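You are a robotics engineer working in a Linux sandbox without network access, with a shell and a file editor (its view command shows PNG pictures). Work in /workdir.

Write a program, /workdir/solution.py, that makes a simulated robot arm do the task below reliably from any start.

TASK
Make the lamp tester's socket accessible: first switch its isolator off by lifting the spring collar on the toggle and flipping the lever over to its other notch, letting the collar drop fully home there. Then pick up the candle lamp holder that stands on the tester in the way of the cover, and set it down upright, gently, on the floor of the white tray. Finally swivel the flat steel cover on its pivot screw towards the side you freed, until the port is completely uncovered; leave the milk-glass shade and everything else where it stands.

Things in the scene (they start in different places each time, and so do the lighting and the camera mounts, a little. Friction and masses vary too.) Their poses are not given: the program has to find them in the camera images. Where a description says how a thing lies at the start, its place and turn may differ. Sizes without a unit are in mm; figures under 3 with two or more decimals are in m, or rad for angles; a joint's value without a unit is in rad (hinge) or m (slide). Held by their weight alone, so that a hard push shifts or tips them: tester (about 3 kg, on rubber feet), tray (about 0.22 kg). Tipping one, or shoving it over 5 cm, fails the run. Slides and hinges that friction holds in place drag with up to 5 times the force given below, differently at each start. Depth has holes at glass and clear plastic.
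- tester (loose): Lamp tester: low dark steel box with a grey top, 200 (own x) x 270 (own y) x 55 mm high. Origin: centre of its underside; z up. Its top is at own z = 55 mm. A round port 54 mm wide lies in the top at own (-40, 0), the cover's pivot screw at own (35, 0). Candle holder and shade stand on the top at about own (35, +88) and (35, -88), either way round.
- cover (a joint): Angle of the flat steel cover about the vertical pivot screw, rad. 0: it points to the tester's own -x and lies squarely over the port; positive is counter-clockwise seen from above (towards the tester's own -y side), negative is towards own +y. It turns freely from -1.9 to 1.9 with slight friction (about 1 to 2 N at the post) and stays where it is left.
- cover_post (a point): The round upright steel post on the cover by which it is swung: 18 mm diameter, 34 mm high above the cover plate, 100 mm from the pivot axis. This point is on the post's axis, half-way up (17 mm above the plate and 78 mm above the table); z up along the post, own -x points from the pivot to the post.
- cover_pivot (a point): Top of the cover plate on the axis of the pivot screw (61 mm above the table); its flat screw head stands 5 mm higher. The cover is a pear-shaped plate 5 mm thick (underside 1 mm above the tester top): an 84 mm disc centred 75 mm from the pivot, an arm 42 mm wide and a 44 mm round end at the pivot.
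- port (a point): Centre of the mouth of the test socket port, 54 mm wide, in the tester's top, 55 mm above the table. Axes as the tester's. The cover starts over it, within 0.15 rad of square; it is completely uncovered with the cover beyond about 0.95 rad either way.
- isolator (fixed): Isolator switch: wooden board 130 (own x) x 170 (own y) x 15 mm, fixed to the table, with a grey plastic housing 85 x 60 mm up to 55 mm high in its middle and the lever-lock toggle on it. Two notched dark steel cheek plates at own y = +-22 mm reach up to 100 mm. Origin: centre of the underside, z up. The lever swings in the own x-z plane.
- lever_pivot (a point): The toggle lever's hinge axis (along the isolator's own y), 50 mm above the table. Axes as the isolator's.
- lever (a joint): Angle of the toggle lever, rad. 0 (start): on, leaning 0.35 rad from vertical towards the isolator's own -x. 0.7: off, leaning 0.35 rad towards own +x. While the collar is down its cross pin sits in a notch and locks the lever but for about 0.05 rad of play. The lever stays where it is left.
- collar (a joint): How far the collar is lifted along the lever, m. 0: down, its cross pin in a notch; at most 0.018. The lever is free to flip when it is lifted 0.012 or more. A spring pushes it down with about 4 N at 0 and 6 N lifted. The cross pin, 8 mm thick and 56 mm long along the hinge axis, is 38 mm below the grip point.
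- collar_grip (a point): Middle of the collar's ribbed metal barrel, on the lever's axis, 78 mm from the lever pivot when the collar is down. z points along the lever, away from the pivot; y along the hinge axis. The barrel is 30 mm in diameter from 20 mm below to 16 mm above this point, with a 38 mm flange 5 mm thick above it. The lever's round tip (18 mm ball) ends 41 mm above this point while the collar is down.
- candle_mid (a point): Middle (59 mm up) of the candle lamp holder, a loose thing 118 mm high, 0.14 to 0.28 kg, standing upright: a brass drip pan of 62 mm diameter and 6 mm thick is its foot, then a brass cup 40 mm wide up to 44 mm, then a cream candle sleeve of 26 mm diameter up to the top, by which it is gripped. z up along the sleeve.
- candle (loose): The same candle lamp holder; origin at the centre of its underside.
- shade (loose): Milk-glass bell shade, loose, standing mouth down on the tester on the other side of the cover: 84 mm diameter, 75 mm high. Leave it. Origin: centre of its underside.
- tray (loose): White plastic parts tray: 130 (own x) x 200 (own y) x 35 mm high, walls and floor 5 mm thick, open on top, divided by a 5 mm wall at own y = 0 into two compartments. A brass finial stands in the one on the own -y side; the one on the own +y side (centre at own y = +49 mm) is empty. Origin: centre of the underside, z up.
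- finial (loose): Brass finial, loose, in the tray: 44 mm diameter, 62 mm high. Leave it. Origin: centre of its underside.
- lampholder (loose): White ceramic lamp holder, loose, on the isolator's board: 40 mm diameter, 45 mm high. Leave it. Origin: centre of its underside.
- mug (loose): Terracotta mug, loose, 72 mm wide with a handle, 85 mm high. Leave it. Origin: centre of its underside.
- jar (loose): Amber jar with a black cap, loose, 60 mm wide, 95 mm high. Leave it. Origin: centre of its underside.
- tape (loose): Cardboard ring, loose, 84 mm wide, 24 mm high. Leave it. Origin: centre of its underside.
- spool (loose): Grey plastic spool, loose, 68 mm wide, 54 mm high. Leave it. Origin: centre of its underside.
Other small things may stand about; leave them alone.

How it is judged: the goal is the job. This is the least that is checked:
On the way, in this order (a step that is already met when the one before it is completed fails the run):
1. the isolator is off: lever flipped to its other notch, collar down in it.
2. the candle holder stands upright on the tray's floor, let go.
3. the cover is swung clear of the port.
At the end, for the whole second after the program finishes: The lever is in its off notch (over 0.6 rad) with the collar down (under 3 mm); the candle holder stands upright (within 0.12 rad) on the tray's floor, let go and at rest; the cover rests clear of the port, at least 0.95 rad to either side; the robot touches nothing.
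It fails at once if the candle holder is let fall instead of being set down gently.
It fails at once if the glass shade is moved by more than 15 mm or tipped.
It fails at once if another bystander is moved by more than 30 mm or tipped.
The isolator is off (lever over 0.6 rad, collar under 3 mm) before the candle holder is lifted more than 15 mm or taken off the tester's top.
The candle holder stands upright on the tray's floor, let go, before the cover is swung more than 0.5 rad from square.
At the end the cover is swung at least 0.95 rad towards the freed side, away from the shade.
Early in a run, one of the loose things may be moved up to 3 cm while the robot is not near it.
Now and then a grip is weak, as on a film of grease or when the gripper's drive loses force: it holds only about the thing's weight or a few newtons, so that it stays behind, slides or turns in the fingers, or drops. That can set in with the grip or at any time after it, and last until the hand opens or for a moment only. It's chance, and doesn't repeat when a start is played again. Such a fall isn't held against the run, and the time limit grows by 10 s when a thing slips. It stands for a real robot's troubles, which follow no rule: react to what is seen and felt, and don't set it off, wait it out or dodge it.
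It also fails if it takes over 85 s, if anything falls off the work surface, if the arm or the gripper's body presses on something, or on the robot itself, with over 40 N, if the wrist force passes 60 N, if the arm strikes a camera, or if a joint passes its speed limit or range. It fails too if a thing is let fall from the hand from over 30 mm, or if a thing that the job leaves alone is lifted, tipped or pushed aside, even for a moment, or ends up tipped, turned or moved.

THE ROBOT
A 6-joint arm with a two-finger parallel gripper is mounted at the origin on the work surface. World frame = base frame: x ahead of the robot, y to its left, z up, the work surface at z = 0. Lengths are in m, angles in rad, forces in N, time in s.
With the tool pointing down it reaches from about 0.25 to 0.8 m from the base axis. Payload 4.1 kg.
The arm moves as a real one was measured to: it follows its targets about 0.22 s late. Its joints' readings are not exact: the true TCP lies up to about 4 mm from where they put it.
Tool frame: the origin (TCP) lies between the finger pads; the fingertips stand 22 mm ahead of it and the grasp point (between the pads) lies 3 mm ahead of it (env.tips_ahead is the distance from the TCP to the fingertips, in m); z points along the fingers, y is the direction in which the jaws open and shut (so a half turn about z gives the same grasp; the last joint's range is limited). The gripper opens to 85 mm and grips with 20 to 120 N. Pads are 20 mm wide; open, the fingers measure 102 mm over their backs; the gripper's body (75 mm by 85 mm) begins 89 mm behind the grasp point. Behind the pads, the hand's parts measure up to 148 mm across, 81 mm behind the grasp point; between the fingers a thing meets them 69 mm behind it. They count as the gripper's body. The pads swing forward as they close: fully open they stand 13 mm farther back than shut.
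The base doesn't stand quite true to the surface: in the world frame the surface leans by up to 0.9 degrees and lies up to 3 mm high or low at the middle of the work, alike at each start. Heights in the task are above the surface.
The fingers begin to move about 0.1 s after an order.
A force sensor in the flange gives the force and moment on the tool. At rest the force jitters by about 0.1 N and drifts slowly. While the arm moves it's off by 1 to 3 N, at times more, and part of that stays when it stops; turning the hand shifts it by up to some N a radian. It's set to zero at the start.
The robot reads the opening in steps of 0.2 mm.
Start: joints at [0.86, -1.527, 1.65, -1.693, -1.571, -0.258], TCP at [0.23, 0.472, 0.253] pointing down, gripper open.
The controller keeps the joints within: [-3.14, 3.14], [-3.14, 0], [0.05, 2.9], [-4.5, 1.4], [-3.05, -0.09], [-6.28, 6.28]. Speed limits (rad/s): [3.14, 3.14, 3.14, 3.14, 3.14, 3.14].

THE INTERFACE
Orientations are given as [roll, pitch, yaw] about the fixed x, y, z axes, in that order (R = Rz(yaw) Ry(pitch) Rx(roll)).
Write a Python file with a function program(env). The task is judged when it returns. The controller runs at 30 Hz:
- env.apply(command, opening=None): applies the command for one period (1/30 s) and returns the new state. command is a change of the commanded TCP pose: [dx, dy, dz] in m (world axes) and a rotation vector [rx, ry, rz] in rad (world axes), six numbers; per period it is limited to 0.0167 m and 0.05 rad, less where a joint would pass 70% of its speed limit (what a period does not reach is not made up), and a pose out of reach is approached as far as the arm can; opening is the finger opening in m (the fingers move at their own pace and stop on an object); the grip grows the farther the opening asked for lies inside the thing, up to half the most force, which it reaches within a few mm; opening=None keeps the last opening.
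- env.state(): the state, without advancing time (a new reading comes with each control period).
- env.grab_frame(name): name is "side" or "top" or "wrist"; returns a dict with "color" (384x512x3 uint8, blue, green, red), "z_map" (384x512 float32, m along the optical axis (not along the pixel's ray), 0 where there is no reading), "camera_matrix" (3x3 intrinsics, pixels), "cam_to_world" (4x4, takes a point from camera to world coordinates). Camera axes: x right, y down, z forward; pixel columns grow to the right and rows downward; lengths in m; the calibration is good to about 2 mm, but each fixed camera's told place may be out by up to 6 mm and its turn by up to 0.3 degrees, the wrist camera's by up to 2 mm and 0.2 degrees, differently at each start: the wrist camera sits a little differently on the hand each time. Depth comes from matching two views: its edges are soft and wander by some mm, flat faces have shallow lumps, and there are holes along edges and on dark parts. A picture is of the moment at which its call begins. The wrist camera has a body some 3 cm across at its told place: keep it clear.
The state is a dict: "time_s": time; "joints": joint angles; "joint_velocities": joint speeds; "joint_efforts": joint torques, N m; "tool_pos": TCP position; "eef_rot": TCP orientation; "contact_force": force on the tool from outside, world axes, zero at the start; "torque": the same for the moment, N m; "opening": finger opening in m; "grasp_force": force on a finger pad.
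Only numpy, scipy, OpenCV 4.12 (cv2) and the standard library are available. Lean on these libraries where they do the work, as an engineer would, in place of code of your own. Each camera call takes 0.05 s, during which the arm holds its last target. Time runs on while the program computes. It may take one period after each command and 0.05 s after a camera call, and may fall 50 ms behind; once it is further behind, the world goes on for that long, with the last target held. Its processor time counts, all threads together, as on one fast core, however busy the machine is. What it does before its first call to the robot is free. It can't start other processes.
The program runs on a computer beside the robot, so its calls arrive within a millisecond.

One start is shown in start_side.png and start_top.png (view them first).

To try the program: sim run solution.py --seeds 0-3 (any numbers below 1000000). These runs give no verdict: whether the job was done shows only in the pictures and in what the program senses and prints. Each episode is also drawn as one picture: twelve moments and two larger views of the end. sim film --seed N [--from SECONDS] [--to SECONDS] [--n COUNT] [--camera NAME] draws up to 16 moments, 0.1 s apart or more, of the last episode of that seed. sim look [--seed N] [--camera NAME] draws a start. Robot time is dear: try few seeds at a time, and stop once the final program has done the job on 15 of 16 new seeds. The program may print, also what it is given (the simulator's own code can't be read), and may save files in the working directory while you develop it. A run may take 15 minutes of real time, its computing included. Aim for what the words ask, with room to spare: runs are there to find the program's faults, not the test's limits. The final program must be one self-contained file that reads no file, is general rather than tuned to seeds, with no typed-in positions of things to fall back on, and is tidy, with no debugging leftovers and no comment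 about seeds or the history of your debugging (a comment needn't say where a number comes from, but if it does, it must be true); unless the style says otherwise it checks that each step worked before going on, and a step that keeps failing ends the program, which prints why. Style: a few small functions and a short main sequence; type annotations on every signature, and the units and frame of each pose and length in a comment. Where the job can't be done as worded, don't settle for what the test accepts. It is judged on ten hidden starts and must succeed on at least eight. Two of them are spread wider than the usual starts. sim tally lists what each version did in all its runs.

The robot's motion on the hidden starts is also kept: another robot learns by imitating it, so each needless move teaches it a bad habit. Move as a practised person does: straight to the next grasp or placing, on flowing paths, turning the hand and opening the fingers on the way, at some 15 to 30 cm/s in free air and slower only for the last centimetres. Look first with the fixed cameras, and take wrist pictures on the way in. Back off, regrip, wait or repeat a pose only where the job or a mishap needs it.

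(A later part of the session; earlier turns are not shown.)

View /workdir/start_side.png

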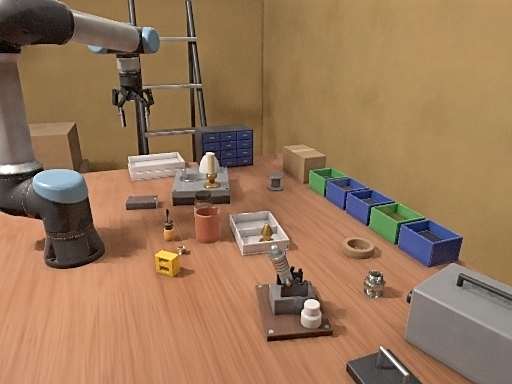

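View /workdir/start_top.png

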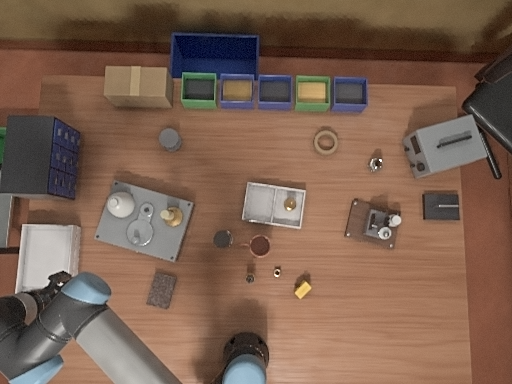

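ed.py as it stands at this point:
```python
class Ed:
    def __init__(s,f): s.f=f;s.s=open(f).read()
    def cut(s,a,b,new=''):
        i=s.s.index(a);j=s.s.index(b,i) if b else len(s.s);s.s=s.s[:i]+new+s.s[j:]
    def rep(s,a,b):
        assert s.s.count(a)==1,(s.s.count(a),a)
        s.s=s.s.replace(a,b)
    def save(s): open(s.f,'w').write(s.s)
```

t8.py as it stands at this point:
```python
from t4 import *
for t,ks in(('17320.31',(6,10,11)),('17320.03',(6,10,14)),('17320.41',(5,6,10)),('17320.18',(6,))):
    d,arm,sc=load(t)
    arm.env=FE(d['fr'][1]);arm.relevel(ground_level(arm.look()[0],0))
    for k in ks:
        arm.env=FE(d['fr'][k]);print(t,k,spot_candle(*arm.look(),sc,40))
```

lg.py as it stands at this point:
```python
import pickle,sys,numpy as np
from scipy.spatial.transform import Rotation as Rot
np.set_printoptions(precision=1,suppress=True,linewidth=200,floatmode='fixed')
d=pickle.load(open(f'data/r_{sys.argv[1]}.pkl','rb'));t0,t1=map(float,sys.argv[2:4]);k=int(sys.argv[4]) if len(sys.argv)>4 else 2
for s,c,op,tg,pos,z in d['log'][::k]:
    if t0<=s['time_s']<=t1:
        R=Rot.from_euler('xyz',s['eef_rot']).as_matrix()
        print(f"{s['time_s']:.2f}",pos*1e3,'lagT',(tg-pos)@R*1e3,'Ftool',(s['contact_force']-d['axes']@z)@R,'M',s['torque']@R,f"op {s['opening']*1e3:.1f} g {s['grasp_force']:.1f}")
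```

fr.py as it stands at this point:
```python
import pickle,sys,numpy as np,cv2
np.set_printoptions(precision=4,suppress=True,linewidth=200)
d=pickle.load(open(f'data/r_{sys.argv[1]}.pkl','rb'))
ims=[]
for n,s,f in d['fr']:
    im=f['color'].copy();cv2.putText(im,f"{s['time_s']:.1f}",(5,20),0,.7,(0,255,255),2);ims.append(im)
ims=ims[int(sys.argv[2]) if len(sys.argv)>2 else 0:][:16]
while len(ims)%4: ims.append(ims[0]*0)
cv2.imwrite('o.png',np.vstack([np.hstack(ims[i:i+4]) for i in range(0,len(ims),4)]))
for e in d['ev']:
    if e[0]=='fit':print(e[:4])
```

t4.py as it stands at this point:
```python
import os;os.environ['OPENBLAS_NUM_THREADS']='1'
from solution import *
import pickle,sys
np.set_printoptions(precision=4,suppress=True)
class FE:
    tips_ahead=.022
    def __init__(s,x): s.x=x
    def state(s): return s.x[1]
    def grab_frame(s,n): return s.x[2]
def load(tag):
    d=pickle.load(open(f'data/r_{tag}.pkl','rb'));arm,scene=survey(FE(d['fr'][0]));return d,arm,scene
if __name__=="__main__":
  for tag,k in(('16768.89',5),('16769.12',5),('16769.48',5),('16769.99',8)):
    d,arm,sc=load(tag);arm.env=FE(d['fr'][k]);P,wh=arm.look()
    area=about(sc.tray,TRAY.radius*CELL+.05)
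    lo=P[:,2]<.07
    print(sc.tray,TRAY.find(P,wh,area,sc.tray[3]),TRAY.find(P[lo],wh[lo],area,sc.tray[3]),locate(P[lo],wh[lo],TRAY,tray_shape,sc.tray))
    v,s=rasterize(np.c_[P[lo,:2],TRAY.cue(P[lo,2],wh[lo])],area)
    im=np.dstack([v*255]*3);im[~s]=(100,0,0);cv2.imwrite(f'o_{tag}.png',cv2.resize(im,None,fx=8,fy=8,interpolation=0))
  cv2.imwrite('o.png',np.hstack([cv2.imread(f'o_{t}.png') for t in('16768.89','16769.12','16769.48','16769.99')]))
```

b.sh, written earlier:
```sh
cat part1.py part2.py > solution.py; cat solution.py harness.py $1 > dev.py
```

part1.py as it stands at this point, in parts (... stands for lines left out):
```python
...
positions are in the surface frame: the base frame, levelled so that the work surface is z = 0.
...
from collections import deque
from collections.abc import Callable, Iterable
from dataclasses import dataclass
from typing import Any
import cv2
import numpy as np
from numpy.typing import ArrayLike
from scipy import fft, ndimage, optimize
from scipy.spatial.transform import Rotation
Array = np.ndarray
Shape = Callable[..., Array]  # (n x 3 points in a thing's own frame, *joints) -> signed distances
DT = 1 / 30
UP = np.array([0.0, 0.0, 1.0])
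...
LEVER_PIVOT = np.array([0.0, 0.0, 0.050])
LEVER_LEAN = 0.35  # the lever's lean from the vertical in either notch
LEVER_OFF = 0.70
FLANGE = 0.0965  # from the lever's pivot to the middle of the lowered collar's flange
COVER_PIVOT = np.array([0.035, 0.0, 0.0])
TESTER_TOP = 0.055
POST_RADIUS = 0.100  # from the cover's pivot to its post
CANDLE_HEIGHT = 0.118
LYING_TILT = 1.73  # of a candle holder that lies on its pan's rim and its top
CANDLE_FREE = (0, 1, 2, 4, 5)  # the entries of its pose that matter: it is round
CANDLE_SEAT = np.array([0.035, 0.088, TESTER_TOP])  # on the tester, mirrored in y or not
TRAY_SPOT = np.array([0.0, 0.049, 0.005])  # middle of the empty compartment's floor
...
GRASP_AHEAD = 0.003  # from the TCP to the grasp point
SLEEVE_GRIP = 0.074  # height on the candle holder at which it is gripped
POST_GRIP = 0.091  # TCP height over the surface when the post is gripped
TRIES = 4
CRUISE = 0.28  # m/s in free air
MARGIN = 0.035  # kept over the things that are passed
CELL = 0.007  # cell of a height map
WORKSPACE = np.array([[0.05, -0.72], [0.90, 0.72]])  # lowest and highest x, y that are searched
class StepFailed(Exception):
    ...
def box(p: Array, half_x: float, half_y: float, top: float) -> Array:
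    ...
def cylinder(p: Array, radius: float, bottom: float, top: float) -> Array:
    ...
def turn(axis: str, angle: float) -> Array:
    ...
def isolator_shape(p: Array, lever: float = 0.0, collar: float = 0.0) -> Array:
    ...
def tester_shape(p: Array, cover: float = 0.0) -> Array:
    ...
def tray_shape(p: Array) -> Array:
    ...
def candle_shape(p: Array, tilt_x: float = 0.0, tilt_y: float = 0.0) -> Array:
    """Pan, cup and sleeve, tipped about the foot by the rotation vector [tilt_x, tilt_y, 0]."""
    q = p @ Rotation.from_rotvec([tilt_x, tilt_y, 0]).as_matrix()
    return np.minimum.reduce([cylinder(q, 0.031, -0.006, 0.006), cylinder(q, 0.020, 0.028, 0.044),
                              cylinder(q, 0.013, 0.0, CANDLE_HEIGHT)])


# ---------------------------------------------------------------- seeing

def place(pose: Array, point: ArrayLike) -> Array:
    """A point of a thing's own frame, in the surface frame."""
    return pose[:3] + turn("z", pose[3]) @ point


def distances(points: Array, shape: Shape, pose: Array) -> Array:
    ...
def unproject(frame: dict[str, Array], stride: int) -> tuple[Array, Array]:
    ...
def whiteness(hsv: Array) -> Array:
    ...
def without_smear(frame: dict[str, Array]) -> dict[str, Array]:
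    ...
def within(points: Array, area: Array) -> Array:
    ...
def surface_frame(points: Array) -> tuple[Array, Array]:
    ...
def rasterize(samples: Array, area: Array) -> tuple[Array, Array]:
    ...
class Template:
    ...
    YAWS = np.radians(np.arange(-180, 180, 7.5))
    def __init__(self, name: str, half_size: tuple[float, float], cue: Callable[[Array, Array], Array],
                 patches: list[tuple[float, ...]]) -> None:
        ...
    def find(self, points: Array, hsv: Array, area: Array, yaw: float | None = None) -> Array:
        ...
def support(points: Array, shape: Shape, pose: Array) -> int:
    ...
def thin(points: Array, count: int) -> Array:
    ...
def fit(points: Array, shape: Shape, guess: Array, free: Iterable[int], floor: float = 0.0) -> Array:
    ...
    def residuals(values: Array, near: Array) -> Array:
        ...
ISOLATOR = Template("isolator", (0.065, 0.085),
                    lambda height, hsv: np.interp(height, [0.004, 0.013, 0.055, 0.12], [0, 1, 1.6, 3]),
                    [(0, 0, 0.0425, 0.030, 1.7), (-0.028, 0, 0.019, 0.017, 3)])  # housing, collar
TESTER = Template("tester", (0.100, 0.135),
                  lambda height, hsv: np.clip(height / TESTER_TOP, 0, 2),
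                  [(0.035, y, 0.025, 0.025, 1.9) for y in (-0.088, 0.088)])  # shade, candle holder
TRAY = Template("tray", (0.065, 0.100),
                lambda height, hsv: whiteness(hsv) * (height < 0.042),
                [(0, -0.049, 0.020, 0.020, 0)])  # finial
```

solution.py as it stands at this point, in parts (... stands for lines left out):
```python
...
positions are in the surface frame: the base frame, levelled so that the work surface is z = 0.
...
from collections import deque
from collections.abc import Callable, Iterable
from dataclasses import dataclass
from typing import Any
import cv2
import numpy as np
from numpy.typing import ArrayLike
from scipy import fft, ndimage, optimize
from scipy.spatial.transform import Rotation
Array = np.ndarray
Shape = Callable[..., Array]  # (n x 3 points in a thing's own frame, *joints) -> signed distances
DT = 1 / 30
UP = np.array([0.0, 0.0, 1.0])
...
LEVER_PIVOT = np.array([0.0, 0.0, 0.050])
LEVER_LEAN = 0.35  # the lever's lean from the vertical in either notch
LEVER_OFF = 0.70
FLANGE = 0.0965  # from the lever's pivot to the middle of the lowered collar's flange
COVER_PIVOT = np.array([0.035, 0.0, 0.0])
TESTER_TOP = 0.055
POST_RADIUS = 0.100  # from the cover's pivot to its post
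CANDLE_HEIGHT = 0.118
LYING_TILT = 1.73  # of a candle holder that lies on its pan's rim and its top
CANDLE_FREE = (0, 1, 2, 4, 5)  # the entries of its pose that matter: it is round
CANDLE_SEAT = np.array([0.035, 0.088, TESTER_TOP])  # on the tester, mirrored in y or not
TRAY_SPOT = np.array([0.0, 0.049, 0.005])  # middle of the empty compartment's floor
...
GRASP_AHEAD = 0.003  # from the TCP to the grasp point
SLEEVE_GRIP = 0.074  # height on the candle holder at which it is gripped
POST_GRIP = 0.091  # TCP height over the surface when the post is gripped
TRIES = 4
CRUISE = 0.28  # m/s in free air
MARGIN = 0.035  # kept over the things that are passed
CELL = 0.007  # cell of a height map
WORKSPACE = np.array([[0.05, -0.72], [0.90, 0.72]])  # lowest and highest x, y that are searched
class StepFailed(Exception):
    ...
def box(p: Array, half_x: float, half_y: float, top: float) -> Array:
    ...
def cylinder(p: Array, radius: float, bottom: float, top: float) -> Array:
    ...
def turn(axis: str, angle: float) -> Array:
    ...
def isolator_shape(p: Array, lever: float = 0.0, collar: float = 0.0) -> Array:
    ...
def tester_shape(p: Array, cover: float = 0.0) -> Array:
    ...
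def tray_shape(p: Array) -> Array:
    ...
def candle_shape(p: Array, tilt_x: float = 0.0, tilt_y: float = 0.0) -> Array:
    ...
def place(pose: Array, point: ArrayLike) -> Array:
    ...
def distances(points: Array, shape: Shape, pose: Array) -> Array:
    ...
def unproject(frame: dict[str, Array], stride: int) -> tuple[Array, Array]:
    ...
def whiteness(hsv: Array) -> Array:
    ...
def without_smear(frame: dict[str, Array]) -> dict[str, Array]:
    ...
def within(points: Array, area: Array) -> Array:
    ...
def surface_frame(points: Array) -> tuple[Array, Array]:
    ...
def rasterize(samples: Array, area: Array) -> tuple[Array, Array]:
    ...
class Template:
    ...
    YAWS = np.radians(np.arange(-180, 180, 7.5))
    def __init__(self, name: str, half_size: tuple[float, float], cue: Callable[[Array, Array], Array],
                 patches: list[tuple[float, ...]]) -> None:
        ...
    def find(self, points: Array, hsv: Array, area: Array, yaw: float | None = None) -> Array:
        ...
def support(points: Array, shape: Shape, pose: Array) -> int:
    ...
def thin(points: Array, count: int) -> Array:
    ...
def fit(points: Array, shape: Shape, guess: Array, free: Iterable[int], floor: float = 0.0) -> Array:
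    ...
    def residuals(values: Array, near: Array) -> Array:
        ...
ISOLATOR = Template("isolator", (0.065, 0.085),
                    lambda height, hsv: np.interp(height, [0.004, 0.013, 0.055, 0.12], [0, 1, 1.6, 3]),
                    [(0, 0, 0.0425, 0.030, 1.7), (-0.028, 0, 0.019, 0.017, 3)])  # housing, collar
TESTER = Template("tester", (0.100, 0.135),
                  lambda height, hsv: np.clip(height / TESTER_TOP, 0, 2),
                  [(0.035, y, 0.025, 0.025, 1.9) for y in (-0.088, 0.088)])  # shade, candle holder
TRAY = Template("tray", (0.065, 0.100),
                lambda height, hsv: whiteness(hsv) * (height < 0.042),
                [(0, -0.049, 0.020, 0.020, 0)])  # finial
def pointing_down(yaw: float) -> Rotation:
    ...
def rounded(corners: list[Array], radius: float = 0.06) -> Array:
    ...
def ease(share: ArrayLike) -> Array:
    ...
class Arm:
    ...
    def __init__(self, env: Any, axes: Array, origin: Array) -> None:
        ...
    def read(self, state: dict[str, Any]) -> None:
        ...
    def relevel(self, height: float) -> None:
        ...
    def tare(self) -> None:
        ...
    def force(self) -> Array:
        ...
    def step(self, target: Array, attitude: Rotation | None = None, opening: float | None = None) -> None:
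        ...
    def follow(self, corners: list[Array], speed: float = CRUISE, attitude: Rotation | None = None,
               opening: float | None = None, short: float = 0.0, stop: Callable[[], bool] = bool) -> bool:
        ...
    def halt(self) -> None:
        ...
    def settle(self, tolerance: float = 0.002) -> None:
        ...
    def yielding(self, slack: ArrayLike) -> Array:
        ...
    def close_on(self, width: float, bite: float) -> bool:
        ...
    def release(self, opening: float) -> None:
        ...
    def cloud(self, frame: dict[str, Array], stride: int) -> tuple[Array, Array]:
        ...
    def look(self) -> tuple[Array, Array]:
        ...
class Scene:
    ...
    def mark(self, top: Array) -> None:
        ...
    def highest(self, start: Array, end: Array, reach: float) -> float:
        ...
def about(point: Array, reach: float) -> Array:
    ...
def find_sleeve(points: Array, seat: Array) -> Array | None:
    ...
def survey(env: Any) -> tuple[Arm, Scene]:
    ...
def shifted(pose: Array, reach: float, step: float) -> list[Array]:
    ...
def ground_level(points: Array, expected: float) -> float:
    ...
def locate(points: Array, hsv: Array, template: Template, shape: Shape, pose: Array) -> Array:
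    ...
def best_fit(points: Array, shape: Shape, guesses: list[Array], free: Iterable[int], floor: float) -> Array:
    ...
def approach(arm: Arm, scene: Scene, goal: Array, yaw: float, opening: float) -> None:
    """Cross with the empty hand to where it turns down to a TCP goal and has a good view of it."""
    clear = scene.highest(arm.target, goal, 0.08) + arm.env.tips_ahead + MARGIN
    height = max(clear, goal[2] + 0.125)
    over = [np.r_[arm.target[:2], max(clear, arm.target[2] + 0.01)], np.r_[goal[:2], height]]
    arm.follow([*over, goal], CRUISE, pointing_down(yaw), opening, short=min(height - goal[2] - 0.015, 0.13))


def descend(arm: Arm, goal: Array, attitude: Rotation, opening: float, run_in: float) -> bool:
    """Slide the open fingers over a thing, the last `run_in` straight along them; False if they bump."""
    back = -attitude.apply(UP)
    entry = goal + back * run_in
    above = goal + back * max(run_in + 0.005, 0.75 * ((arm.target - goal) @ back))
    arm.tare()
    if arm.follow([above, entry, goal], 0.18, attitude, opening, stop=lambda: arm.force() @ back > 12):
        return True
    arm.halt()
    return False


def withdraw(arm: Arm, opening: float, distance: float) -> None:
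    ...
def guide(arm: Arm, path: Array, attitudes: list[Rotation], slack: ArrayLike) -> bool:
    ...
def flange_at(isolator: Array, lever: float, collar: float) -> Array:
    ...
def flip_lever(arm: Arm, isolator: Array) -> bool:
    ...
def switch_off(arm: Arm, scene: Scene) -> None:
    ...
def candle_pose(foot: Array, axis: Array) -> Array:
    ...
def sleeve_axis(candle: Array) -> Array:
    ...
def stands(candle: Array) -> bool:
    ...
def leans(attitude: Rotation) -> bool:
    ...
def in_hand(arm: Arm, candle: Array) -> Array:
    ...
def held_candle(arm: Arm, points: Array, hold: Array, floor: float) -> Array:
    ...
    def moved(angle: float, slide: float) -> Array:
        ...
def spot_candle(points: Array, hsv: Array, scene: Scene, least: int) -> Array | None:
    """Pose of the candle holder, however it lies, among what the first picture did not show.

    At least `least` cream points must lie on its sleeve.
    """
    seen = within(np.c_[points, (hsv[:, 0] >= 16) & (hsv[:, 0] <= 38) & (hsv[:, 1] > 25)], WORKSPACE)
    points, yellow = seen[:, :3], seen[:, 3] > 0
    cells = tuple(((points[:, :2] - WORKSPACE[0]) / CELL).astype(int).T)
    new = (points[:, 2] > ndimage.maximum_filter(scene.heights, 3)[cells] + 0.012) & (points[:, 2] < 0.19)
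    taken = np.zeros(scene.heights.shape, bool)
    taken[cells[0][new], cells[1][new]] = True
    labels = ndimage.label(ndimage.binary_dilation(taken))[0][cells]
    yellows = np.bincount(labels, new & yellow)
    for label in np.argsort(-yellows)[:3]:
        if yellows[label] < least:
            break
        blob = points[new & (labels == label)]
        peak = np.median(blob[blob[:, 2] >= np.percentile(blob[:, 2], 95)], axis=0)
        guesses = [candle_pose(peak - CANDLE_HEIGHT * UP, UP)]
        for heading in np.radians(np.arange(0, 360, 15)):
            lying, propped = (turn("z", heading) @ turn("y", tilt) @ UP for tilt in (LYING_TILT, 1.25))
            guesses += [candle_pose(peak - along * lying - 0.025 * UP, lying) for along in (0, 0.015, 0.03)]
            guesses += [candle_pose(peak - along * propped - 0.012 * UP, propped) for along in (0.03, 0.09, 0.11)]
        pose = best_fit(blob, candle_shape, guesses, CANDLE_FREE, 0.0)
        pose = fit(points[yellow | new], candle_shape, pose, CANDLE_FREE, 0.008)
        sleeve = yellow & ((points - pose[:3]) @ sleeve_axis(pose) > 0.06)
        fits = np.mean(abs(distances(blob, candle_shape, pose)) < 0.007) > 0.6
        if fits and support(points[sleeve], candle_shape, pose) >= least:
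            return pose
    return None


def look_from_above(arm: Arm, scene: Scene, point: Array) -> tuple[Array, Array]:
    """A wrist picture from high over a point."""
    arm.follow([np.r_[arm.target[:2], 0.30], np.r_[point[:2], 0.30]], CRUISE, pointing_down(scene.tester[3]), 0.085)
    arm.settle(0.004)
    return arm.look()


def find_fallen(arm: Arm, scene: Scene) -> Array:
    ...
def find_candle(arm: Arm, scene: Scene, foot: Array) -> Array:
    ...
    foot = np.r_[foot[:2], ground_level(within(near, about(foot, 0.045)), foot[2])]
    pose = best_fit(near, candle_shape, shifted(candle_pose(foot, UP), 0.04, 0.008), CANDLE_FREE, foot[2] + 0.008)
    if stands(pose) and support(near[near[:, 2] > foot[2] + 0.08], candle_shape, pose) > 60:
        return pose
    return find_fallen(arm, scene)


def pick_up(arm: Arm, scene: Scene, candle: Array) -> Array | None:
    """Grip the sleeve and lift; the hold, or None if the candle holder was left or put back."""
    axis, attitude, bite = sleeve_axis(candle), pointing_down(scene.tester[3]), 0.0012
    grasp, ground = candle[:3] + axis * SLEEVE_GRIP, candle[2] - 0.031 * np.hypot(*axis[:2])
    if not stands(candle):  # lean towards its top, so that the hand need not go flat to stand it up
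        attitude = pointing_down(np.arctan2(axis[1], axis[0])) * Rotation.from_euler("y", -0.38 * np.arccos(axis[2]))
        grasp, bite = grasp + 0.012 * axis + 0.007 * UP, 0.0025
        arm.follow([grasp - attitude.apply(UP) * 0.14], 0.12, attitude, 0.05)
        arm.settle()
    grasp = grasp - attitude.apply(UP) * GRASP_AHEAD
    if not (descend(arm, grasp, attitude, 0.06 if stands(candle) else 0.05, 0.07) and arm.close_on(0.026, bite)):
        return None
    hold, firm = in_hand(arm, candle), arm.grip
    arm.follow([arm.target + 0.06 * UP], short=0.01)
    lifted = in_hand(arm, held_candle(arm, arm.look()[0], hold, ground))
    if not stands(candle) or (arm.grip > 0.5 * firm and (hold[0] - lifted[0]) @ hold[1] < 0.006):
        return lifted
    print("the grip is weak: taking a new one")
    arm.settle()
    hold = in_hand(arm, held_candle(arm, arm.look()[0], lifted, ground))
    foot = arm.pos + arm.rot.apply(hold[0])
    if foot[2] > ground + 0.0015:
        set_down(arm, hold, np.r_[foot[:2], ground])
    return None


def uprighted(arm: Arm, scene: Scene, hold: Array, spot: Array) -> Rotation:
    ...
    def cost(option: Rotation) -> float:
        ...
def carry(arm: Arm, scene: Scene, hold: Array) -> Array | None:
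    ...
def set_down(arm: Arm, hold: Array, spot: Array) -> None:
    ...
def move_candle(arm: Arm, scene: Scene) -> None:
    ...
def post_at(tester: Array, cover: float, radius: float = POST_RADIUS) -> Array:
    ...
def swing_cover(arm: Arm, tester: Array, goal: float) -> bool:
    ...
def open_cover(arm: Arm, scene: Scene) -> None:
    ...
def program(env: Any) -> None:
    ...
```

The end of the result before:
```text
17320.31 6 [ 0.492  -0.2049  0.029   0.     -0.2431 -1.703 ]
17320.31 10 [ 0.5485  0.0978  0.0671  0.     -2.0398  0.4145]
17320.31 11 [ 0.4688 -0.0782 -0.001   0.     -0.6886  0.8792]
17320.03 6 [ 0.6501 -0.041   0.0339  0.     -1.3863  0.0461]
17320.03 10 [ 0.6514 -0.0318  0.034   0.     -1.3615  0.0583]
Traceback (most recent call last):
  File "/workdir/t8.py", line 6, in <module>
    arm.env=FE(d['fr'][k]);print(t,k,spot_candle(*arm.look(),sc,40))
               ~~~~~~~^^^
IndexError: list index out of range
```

```bash
cd /workdir; python3 - <<'E'
from ed import Ed
e=Ed('part2.py')
e.rep("    for label in np.argsort(-yellows)[:3]:","    best, most = None, least\n    for label in np.argsort(-yellows)[:3]:")
e.cut("        sleeve = yellow &","def look_from_above",'''        count = support(points[yellow & ((points - pose[:3]) @ sleeve_axis(pose) > 0.06)], candle_shape, pose)
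        if count >= most and np.mean(abs(distances(blob, candle_shape, pose)) < 0.005) > 0.65:
            best, most = pose, count
    return best


''')
e.save()
E
sh b.sh; sed -i 's/(6,10,14)/(6,10,13)/' t8.py; python3 t8.py; sh b.sh inj.py; sim run dev.py --seeds 5-8
```

```text
17320.31 6 [ 0.492  -0.2049  0.029   0.     -0.2431 -1.703 ]
17320.31 10 [ 0.5485  0.0978  0.0671  0.     -2.0398  0.4145]
17320.31 11 [ 0.4688 -0.0782 -0.001   0.     -0.6886  0.8792]
17320.03 6 [ 0.6501 -0.041   0.0339  0.     -1.3863  0.0461]
17320.03 10 [ 0.6514 -0.0318  0.034   0.     -1.3615  0.0583]
17320.03 13 [ 0.6706 -0.0085  0.0362  0.     -1.3181 -0.1474]
17320.41 5 [ 0.5238 -0.0793  0.0001  0.     -0.0045 -0.0092]
17320.41 6 [ 0.525  -0.0809 -0.0003  0.     -0.0236 -0.0153]
17320.41 10 [ 0.5257 -0.0795  0.0012  0.     -0.0118  0.0083]
17320.18 6 [ 0.4617 -0.122   0.0284  0.      0.7234 -1.5614]
seed 5: stopped at 20.80 s: the force at the wrist passed 60 N (20.8 s, 0.15 s of it while the program computed)
  peaks (forces smoothed over 0.04 s; joint_speed as a share of its limit): {'wrist_N': 67.55, 'joint_speed': 0.3}
  printed:
    log 17561.01
    the candle holder has fallen: looking for it
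seed 6: ran (32.22 s, 0.07 s of it while the program computed)
  peaks (forces smoothed over 0.04 s; joint_speed as a share of its limit): {'wrist_N': 17.34, 'joint_speed': 0.4}
  printed:
    log 17560.43
    the candle holder has fallen: looking for it
    done
    fit 2.1-2.1 [ 0.5924  0.3684  0.     -0.0832 -0.0004 -0.0005] 
    close_on 3.0-3.5 True F24 op36.2 g22
    guide 3.5-5.7 True F18 op36.2 g21
    fit 6.3-6.3 [ 0.5924  0.3684  0.     -0.0832  0.6999  0.0001] 
    fit 8.9-8.9 [ 0.55   -0.2866  0.0515  0.      0.0217 -0.0095] 
    close_on 9.7-10.3 True F4 op25.2 g22
    fit 10.7-10.7 [ 0.5487 -0.2886  0.072   0.      0.0024 -0.0122] 
    fit 12.1-12.1 [ 0.6378 -0.0521  0.1071  0.     -0.0001 -0.001 ] 
    fit 12.1-12.1 [ 0.6646 -0.0632 -0.0023  0.2954] 
    set_down 12.1-12.2 None F2 op27.9 g0
    fit 13.2-13.2 [0.6561 0.011  0.008  0.     0.2565 0.064 ] 
    fit 13.9-13.9 [ 0.6667 -0.03    0.0315  0.     -1.3267 -0.2869] 
    fit 13.9-13.9 [ 0.6667 -0.03    0.0315  0.     -1.3267 -0.2869] 
    fit 14.6-14.6 [ 0.6645 -0.0623 -0.0021  0.2952] 
    fit 15.5-15.5 [ 0.6675 -0.0298  0.0317  0.     -1.3289 -0.3012] 
    fit 15.5-15.5 [ 0.6673 -0.0294  0.0318  0.     -1.3295 -0.2977] 
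    close_on 19.3-19.9 True F2 op24.0 g24
    fit 20.3-20.3 [ 0.6677 -0.0314  0.051   0.     -1.3451 -0.2954] 
    fit 22.4-22.4 [ 0.6497 -0.0149  0.0746  0.     -0.0102  0.004 ] 
    set_down 22.4-23.6 None F16 op24.0 g25
    fit 24.3-24.3 [ 0.6507 -0.015   0.0029  0.     -0.0001 -0.0133] 
    fit 26.6-26.6 [ 0.5027 -0.3761 -0.0032 -0.0564 -0.098 ] 
    fit 26.6-26.6 [ 0.502  -0.376  -0.0032 -0.0564 -0.0957] 
    close_on 27.4-27.9 True F5 op17.4 g7
    guide 27.9-29.8 True F11 op17.4 g8
    fit 30.5-30.5 [ 0.502  -0.376  -0.0032 -0.0564 -1.2951] 
seed 7: ran (30.16 s, 0.12 s of it while the program computed)
  peaks (forces smoothed over 0.04 s; joint_speed as a share of its limit): {'wrist_N': 15.97, 'joint_speed': 0.4}
  printed:
    log 17560.55
    the candle holder has fallen: looking for it
    done
    fit 2.2-2.2 [ 0.5851  0.1329  0.      0.6636 -0.0078 -0.0005] 
    close_on 3.1-3.6 True F15 op36.2 g22
    guide 3.6-5.9 True F11 op36.2 g21
    fit 6.5-6.5 [ 0.5851  0.1329  0.      0.6636  0.6952 -0.0007] 
    fit 8.4-8.4 [ 0.5219 -0.3403  0.0549  0.     -0.0052 -0.0121] 
    close_on 9.3-9.8 True F4 op25.2 g22
    fit 10.2-10.2 [ 0.5202 -0.3393  0.0751  0.     -0.0003 -0.0077] 
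    fit 12.5-12.5 [0.5359 0.4311 0.005  0.     0.     0.    ] 
    fit 13.3-13.3 [ 0.5394 -0.086  -0.0004  0.     -0.0257 -0.003 ] 
    fit 13.3-13.3 [ 0.5402 -0.0857 -0.0005  0.     -0.0176 -0.0131] 
    close_on 14.8-15.4 True F5 op25.2 g22
    fit 15.8-15.8 [ 0.5399 -0.0838  0.0196  0.      0.0018 -0.0062] 
    fit 18.9-18.9 [ 0.5367  0.4285  0.1285  0.      0.0015 -0.0022] 
    fit 18.9-18.9 [ 0.5381  0.3911  0.0003 -0.1485] 
    set_down 18.9-20.2 None F17 op25.2 g24
    fit 20.9-20.9 [0.5448 0.4405 0.0053 0.     0.0163 0.0035] 
    fit 24.3-24.3 [ 0.4791 -0.4254  0.0004 -0.0738  0.0032] 
    fit 24.3-24.3 [ 0.4785 -0.425   0.0004 -0.0738  0.0102] 
    close_on 25.1-25.7 True F6 op17.4 g7
    guide 25.7-27.8 True F17 op17.4 g8
    fit 28.5-28.5 [ 0.4785 -0.425   0.0004 -0.0738 -1.3097] 
seed 8: ran (21.42 s, 0.13 s of it while the program computed)
  peaks (forces smoothed over 0.04 s; joint_speed as a share of its limit): {'wrist_N': 17.16, 'joint_speed': 0.39}
  printed:
    log 17561.21
    done
    fit 3.5-3.5 [ 0.4493 -0.3639  0.     -0.2192 -0.0107  0.0001] 
    close_on 4.2-4.8 True F12 op36.2 g22
    guide 4.8-7.0 True F10 op36.2 g22
    fit 7.6-7.6 [ 0.4493 -0.3639  0.     -0.2192  0.6804 -0.0006] 
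    fit 9.9-9.9 [ 0.5909  0.2207  0.055   0.      0.0027 -0.017 ] 
    close_on 10.8-11.4 True F3 op25.2 g22
    fit 11.8-11.8 [ 0.5908  0.2212  0.0754  0.      0.0028 -0.0139] 
    fit 12.9-12.9 [ 0.5686  0.0183  0.1095  0.      0.0008 -0.0053] 
    fit 12.9-12.9 [ 0.5504 -0.0612 -0.0004 -0.1813] 
    set_down 12.9-13.3 None F2 op27.9 g0
    fit 14.3-14.3 [ 0.5563 -0.0106  0.0044  0.     -0.0051 -0.0151] 
    fit 15.6-15.6 [ 0.5404  0.3012 -0.      0.1848 -0.0521] 
    fit 15.6-15.6 [ 0.5394  0.3011 -0.      0.1848 -0.0488] 
    close_on 16.4-17.0 True F8 op17.4 g8
    guide 17.0-19.0 True F19 op17.4 g8
    fit 19.7-19.7 [ 0.5394  0.3011 -0.      0.1848  1.2771] 
seed 5 drawn, picture: /workdir/pics/film_50_5.png
seed 6 drawn, picture: /workdir/pics/film_50_6.png
seed 7 drawn, picture: /workdir/pics/film_50_7.png
seed 8 drawn, picture: /workdir/pics/film_50_8.png
4 run
```

```bash
cd /workdir; python3 lg.py 17561.01 18.6 21 3; python3 fr.py 17561.01 4; sim film --seed 5 --from 17.5 --to 20.8 --n 8 --camera side; python3 - <<'E'
from t4 import *
d,arm,sc=load('17320.31');cv2.imwrite('o2.png',d['fr'][11][2]['color'])
E
```

View /workdir/o.png

```text
18.63 [427.7 -84.6 233.4] lagT [  5.4 -11.6  10.6] Ftool [ 0.1 -3.6  1.3] M [0.2 0.5 0.1] op 49.9 g 0.0
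18.73 [425.7 -80.5 227.1] lagT [  6.8 -11.3  10.0] Ftool [ 0.6 -2.5  0.4] M [0.3 0.6 0.1] op 49.9 g 0.0
18.83 [423.7 -76.5 220.8] lagT [  8.2 -10.9   9.5] Ftool [ 1.3 -4.1  0.7] M [0.3 0.7 0.1] op 49.9 g 0.0
18.93 [421.8 -72.4 214.5] lagT [  9.6 -10.3   8.9] Ftool [ 2.3 -4.7  0.6] M [0.3 0.7 0.1] op 49.9 g 0.0
19.03 [419.8 -68.3 208.2] lagT [10.8 -9.6  8.3] Ftool [ 2.8 -4.8  0.4] M [0.3 0.8 0.1] op 49.9 g 0.0
19.13 [417.9 -64.3 201.9] lagT [12.0 -8.7  7.7] Ftool [ 2.8 -4.9  0.3] M [0.3 0.9 0.1] op 49.9 g 0.0
19.23 [415.9 -60.2 195.6] lagT [13.0 -7.7  7.1] Ftool [ 3.0 -4.0  0.5] M [0.3 0.9 0.1] op 49.9 g 0.0
19.33 [414.0 -56.1 189.3] lagT [13.8 -6.7  6.6] Ftool [ 3.1 -5.5  0.8] M [0.3 1.0 0.1] op 49.9 g 0.0
19.43 [411.9 -52.0 183.0] lagT [14.5 -5.6  6.2] Ftool [ 2.4 -4.6 -0.2] M [0.2 1.0 0.1] op 49.9 g 0.0
19.53 [409.9 -47.9 176.7] lagT [15.0 -4.5  5.8] Ftool [ 4.2 -4.8  1.1] M [0.2 1.1 0.1] op 49.9 g 0.0
19.63 [407.9 -43.8 170.5] lagT [15.4 -3.4  5.5] Ftool [ 6.3 -4.7 -0.1] M [0.2 1.1 0.1] op 49.9 g 0.0
19.73 [405.8 -39.8 164.2] lagT [15.7 -2.4  5.2] Ftool [ 4.6 -5.0 -0.9] M [0.2 1.1 0.1] op 49.9 g 0.0
19.83 [403.7 -35.7 157.9] lagT [15.8 -1.6  5.0] Ftool [ 4.6 -5.1 -0.6] M [0.2 1.2 0.2] op 49.9 g 0.0
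19.93 [401.6 -31.6 151.6] lagT [15.9 -0.9  4.9] Ftool [ 4.1 -4.6  0.4] M [0.1 1.2 0.2] op 49.9 g 0.0
20.03 [399.5 -27.6 145.4] lagT [13.3 -0.4  4.0] Ftool [ 4.1 -5.3 -0.2] M [0.1 1.2 0.2] op 49.9 g 0.0
20.13 [397.6 -24.1 140.0] lagT [ 6.9 -0.1  2.0] Ftool [ 5.2 -5.2 -0.1] M [0.1 1.2 0.2] op 49.9 g 0.0
20.23 [396.5 -22.0 136.8] lagT [ 3.1 -0.0  0.9] Ftool [ 5.2 -4.8 -0.2] M [0.1 1.2 0.2] op 49.9 g 0.0
20.33 [396.0 -21.0 135.3] lagT [ 1.3 -0.0  1.3] Ftool [-0.1  0.2  0.0] M [0.1 1.2 0.2] op 49.9 g 0.0
20.43 [395.9 -20.8 134.4] lagT [0.6 0.1 8.7] Ftool [ 0.2  0.1 -0.5] M [0.1 1.2 0.2] op 49.9 g 0.0
20.53 [396.8 -22.3 131.6] lagT [ 0.2  0.1 21.2] Ftool [-0.1  0.1 -1.3] M [0.1 1.2 0.2] op 49.9 g 0.0
20.63 [399.3 -26.7 124.8] lagT [ 0.2 -0.1 30.7] Ftool [ 0.9  0.3 -0.9] M [0.1 1.2 0.2] op 49.9 g 0.0
20.73 [403.2 -33.8 114.1] lagT [ 0.1 -0.3 35.3] Ftool [ -4.1   0.1 -19.0] M [ 0.6 -0.7 -0.1] op 49.9 g 10.4
('fit', 2.4, 2.4, array([ 0.5631,  0.3977,  0.    , -0.5436, -0.0086,  0.0001]))
('fit', 6.65, 6.65, array([ 0.5631,  0.3977,  0.    , -0.5436,  0.6999,  0.0003]))
('fit', 9.8667, 9.8667, array([ 0.5284, -0.4705,  0.0557,  0.    ,  0.0101, -0.0061]))
('fit', 11.6833, 11.6833, array([ 0.5272, -0.4718,  0.0762,  0.    ,  0.001 , -0.0117]))
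('fit', 14.0, 14.0, array([ 0.5811,  0.0297,  0.0121,  0.    , -0.0274,  0.5028]))
('fit', 14.55, 14.55, array([ 0.47  , -0.172 ,  0.0279,  0.    , -1.5511, -0.7363]))
('fit', 14.55, 14.55, array([ 0.4701, -0.172 ,  0.0279,  0.    , -1.55  , -0.7387]))
('fit', 15.9333, 15.9333, array([ 0.5403,  0.0306, -0.0001, -0.197 ]))
('fit', 17.25, 17.25, array([ 0.4726, -0.1717,  0.0281,  0.    , -1.5273, -0.7768]))
('fit', 17.25, 17.25, array([ 0.4727, -0.1718,  0.0282,  0.    , -1.5281, -0.7771]))
('fit', 17.25, 17.25, array([ 0.5454, -0.1202,  0.0072,  0.    , -1.1575, -0.0354]))
('fit', 17.25, 17.25, array([ 0.5403, -0.1048, -0.0161,  0.    , -0.9136,  0.0101]))
('fit', 17.25, 17.25, array([ 0.2145, -0.2913,  0.0014,  0.    , -1.2056,  0.2712]))
('fit', 17.25, 17.25, array([ 0.1804, -0.2813,  0.0352,  0.    , -1.3386,  0.8215]))
picture: /workdir/pics/part_0_5.png
```

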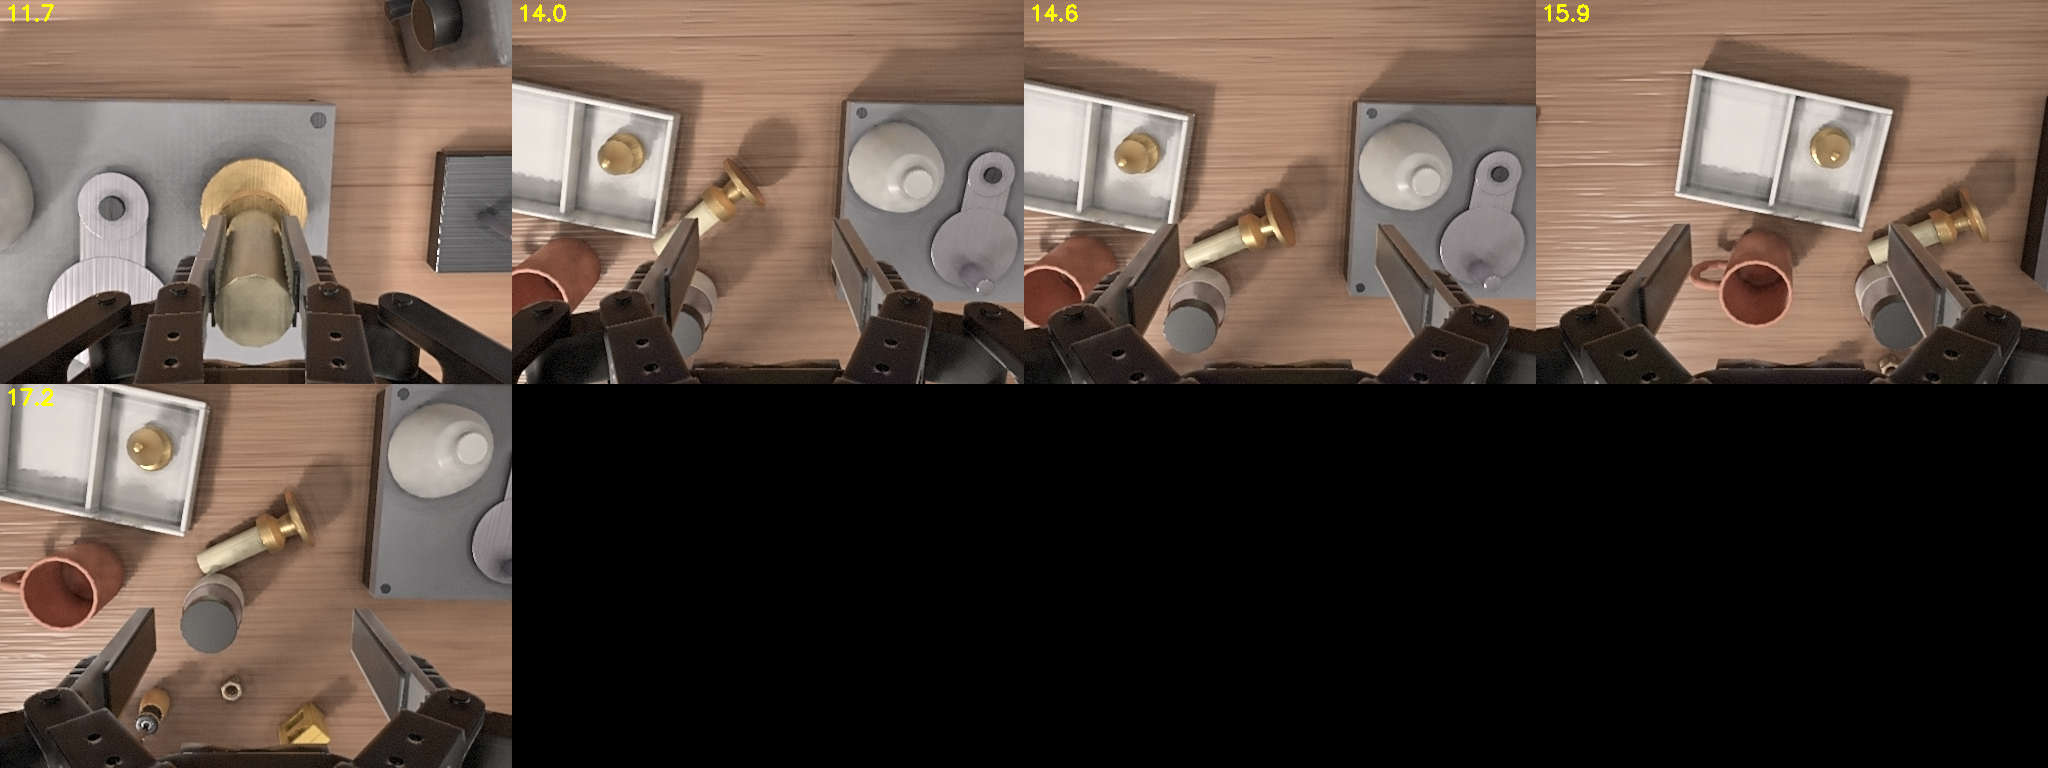

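```bash
cd /workdir; python3 - <<'E'
from ed import Ed
e=Ed('part1.py')
e.rep('''# ---------------------------------------------------------------- seeing''','''def hand_shape(p: Array) -> Array:
    """Half-open fingers, their links, the body and the camera, swept backwards; in the tool frame."""
    return np.minimum.reduce([box(p, 0.012, 0.036, 0.020), box(p, 0.020, 0.064, -0.045),
                              box(p, 0.040, 0.045, -0.085), box(p - [0.068, 0, 0], 0.018, 0.018, -0.150)])


# ---------------------------------------------------------------- seeing''')
e.save()
e=Ed('part2.py')
e.cut("def pick_up","    hold, firm = in_hand",'''def leaning_grasp(scene: Scene, candle: Array) -> tuple[Array, Rotation]:
    """TCP pose for a lying candle holder, leaning towards its top so that the hand can stand it up."""
    axis, raised = sleeve_axis(candle), scene.heights > 0.02
    tops = np.c_[WORKSPACE[0] + (np.argwhere(raised) + 0.5) * CELL, scene.heights[raised]]
    level = pointing_down(np.arctan2(axis[1], axis[0]))
    options = [(candle[:3] + along * axis + 0.009 * UP, level * Rotation.from_euler("y", -share * np.arccos(axis[2])))
               for share in (0.38, 0.28) for along in (0.088, 0.075, 0.062)]
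    room = [min(hand_shape(attitude.inv().apply(tops - tcp)).min(), 0.01) for tcp, attitude in options]
    if max(room) < -0.008:
        raise StepFailed("the fallen candle holder lies where the hand has no room")
    return options[np.argmax(room)]


def grip_sleeve(arm: Arm, scene: Scene, candle: Array) -> bool:
    """Take the candle holder by its sleeve, from above if it stands."""
    if stands(candle):
        grasp = candle[:3] + sleeve_axis(candle) * SLEEVE_GRIP + GRASP_AHEAD * UP
        return descend(arm, grasp, pointing_down(scene.tester[3]), 0.06, 0.07) and arm.close_on(0.026, 0.0012)
    grasp, attitude = leaning_grasp(scene, candle)
    arm.follow([grasp - attitude.apply(UP) * 0.17], attitude=attitude, opening=0.05)
    arm.settle()
    return descend(arm, grasp, attitude, 0.05, 0.07, speed=0.08) and arm.close_on(0.026, 0.0025)


def pick_up(arm: Arm, scene: Scene, candle: Array) -> Array | None:
    """Grip the sleeve and lift; the hold, or None if the candle holder was left or put back."""
    if not grip_sleeve(arm, scene, candle):
        return None
    ground = candle[2] - 0.031 * np.hypot(*sleeve_axis(candle)[:2])  # the lowest point of its pan
''')
e.rep("run_in: float) -> bool:","run_in: float, speed: float = 0.18) -> bool:")
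e.rep("[above, entry, goal], 0.18,","[above, entry, goal], speed,")
e.save()
E
sh b.sh; sim run dev.py --seeds 10-17 | grep -v '^    fit'
```

```text
seed 10: ran (24.72 s, 0.07 s of it while the program computed)
  peaks (forces smoothed over 0.04 s; joint_speed as a share of its limit): {'wrist_N': 11.53, 'joint_speed': 0.35}
  printed:
    log 17750.48
    done
    close_on 3.5-4.0 True F15 op36.2 g22
    guide 4.0-6.3 True F11 op36.2 g22
    close_on 9.3-9.9 True F4 op25.2 g22
    set_down 14.1-15.4 None F16 op25.2 g24
    close_on 19.7-20.2 True F5 op17.4 g8
    guide 20.2-22.3 True F14 op17.4 g8
seed 11: ran (23.8 s, 0.05 s of it while the program computed)
  peaks (forces smoothed over 0.04 s; joint_speed as a share of its limit): {'wrist_N': 17.03, 'joint_speed': 0.32}
  printed:
    log 17750.88
    done
    close_on 4.6-5.1 True F8 op36.2 g22
    guide 5.1-7.4 True F13 op36.2 g22
    close_on 11.8-12.4 True F4 op25.2 g22
    set_down 14.4-15.7 None F21 op25.2 g24
    close_on 19.0-19.6 True F5 op17.4 g8
    guide 19.6-21.4 True F12 op17.4 g8
seed 12: ran (23.67 s, 0.12 s of it while the program computed)
  peaks (forces smoothed over 0.04 s; joint_speed as a share of its limit): {'wrist_N': 14.75, 'joint_speed': 0.34}
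  printed:
    log 17750.40
    done
    close_on 3.1-3.6 True F20 op36.2 g22
    guide 3.6-5.9 True F15 op36.2 g21
    close_on 8.9-9.5 True F4 op25.2 g22
    set_down 13.4-14.8 None F15 op25.2 g23
    close_on 18.9-19.4 True F5 op17.4 g7
    guide 19.4-21.3 True F9 op17.4 g8
seed 13: ran (24.27 s, 0.12 s of it while the program computed)
  peaks (forces smoothed over 0.04 s; joint_speed as a share of its limit): {'wrist_N': 10.09, 'joint_speed': 0.36}
  printed:
    log 17750.39
    done
    close_on 3.2-3.8 True F9 op36.2 g21
    guide 3.8-6.0 True F10 op36.2 g21
    close_on 8.9-9.6 True F3 op25.2 g22
    set_down 13.9-15.2 None F14 op25.2 g23
    close_on 19.4-20.0 True F5 op17.4 g7
    guide 20.0-21.9 True F9 op17.4 g7
seed 14: ran (22.74 s, 0.06 s of it while the program computed)
  peaks (forces smoothed over 0.04 s; joint_speed as a share of its limit): {'wrist_N': 12.22, 'joint_speed': 0.37}
  printed:
    log 17830.74
    done
    close_on 4.5-5.0 True F10 op36.2 g22
    guide 5.0-7.3 True F11 op36.2 g22
    close_on 10.2-10.8 True F4 op25.2 g22
    set_down 13.5-14.7 None F18 op25.2 g24
    close_on 17.9-18.4 True F5 op17.4 g8
    guide 18.4-20.4 True F11 op17.4 g8
seed 15: ran (22.58 s, 0.07 s of it while the program computed)
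  peaks (forces smoothed over 0.04 s; joint_speed as a share of its limit): {'wrist_N': 20.63, 'joint_speed': 0.4}
  printed:
    log 17832.34
    done
    close_on 5.1-5.6 True F19 op36.2 g22
    guide 5.6-7.9 True F13 op36.2 g22
    close_on 11.7-12.3 True F4 op25.2 g22
    set_down 13.6-14.8 None F25 op25.2 g24
    close_on 17.7-18.2 True F10 op17.4 g8
    guide 18.2-20.2 True F21 op17.4 g8
seed 16: ran (24.14 s, 0.16 s of it while the program computed)
  peaks (forces smoothed over 0.04 s; joint_speed as a share of its limit): {'wrist_N': 19.13, 'joint_speed': 0.4}
  printed:
    log 17836.93
    done
    close_on 4.1-4.6 True F13 op36.2 g22
    guide 4.6-6.9 True F12 op36.2 g22
    close_on 9.4-10.0 True F3 op25.2 g22
    set_down 13.6-14.9 None F23 op25.2 g24
    close_on 19.2-19.8 True F6 op17.4 g8
    guide 19.8-21.8 True F11 op17.4 g8
seed 17: ran (23.42 s, 0.11 s of it while the program computed)
  peaks (forces smoothed over 0.04 s; joint_speed as a share of its limit): {'wrist_N': 17.06, 'joint_speed': 0.41}
  printed:
    log 17838.21
    done
    close_on 4.4-4.9 True F8 op36.2 g21
    guide 4.9-7.2 True F15 op36.2 g21
    close_on 11.3-11.9 True F4 op25.2 g22
    set_down 13.8-15.1 None F20 op25.2 g24
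    close_on 18.4-19.0 True F7 op17.4 g7
    guide 19.0-21.0 True F18 op17.4 g8
seed 10 drawn, picture: /workdir/pics/film_58_10.png
seed 11 drawn, picture: /workdir/pics/film_58_11.png
seed 12 drawn, picture: /workdir/pics/film_58_12.png
seed 13 drawn, picture: /workdir/pics/film_58_13.png
seed 14 drawn, picture: /workdir/pics/film_58_14.png
seed 15 drawn, picture: /workdir/pics/film_58_15.png
seed 16 drawn, picture: /workdir/pics/film_58_16.png
seed 17 drawn, picture: /workdir/pics/film_58_17.png
8 run
```

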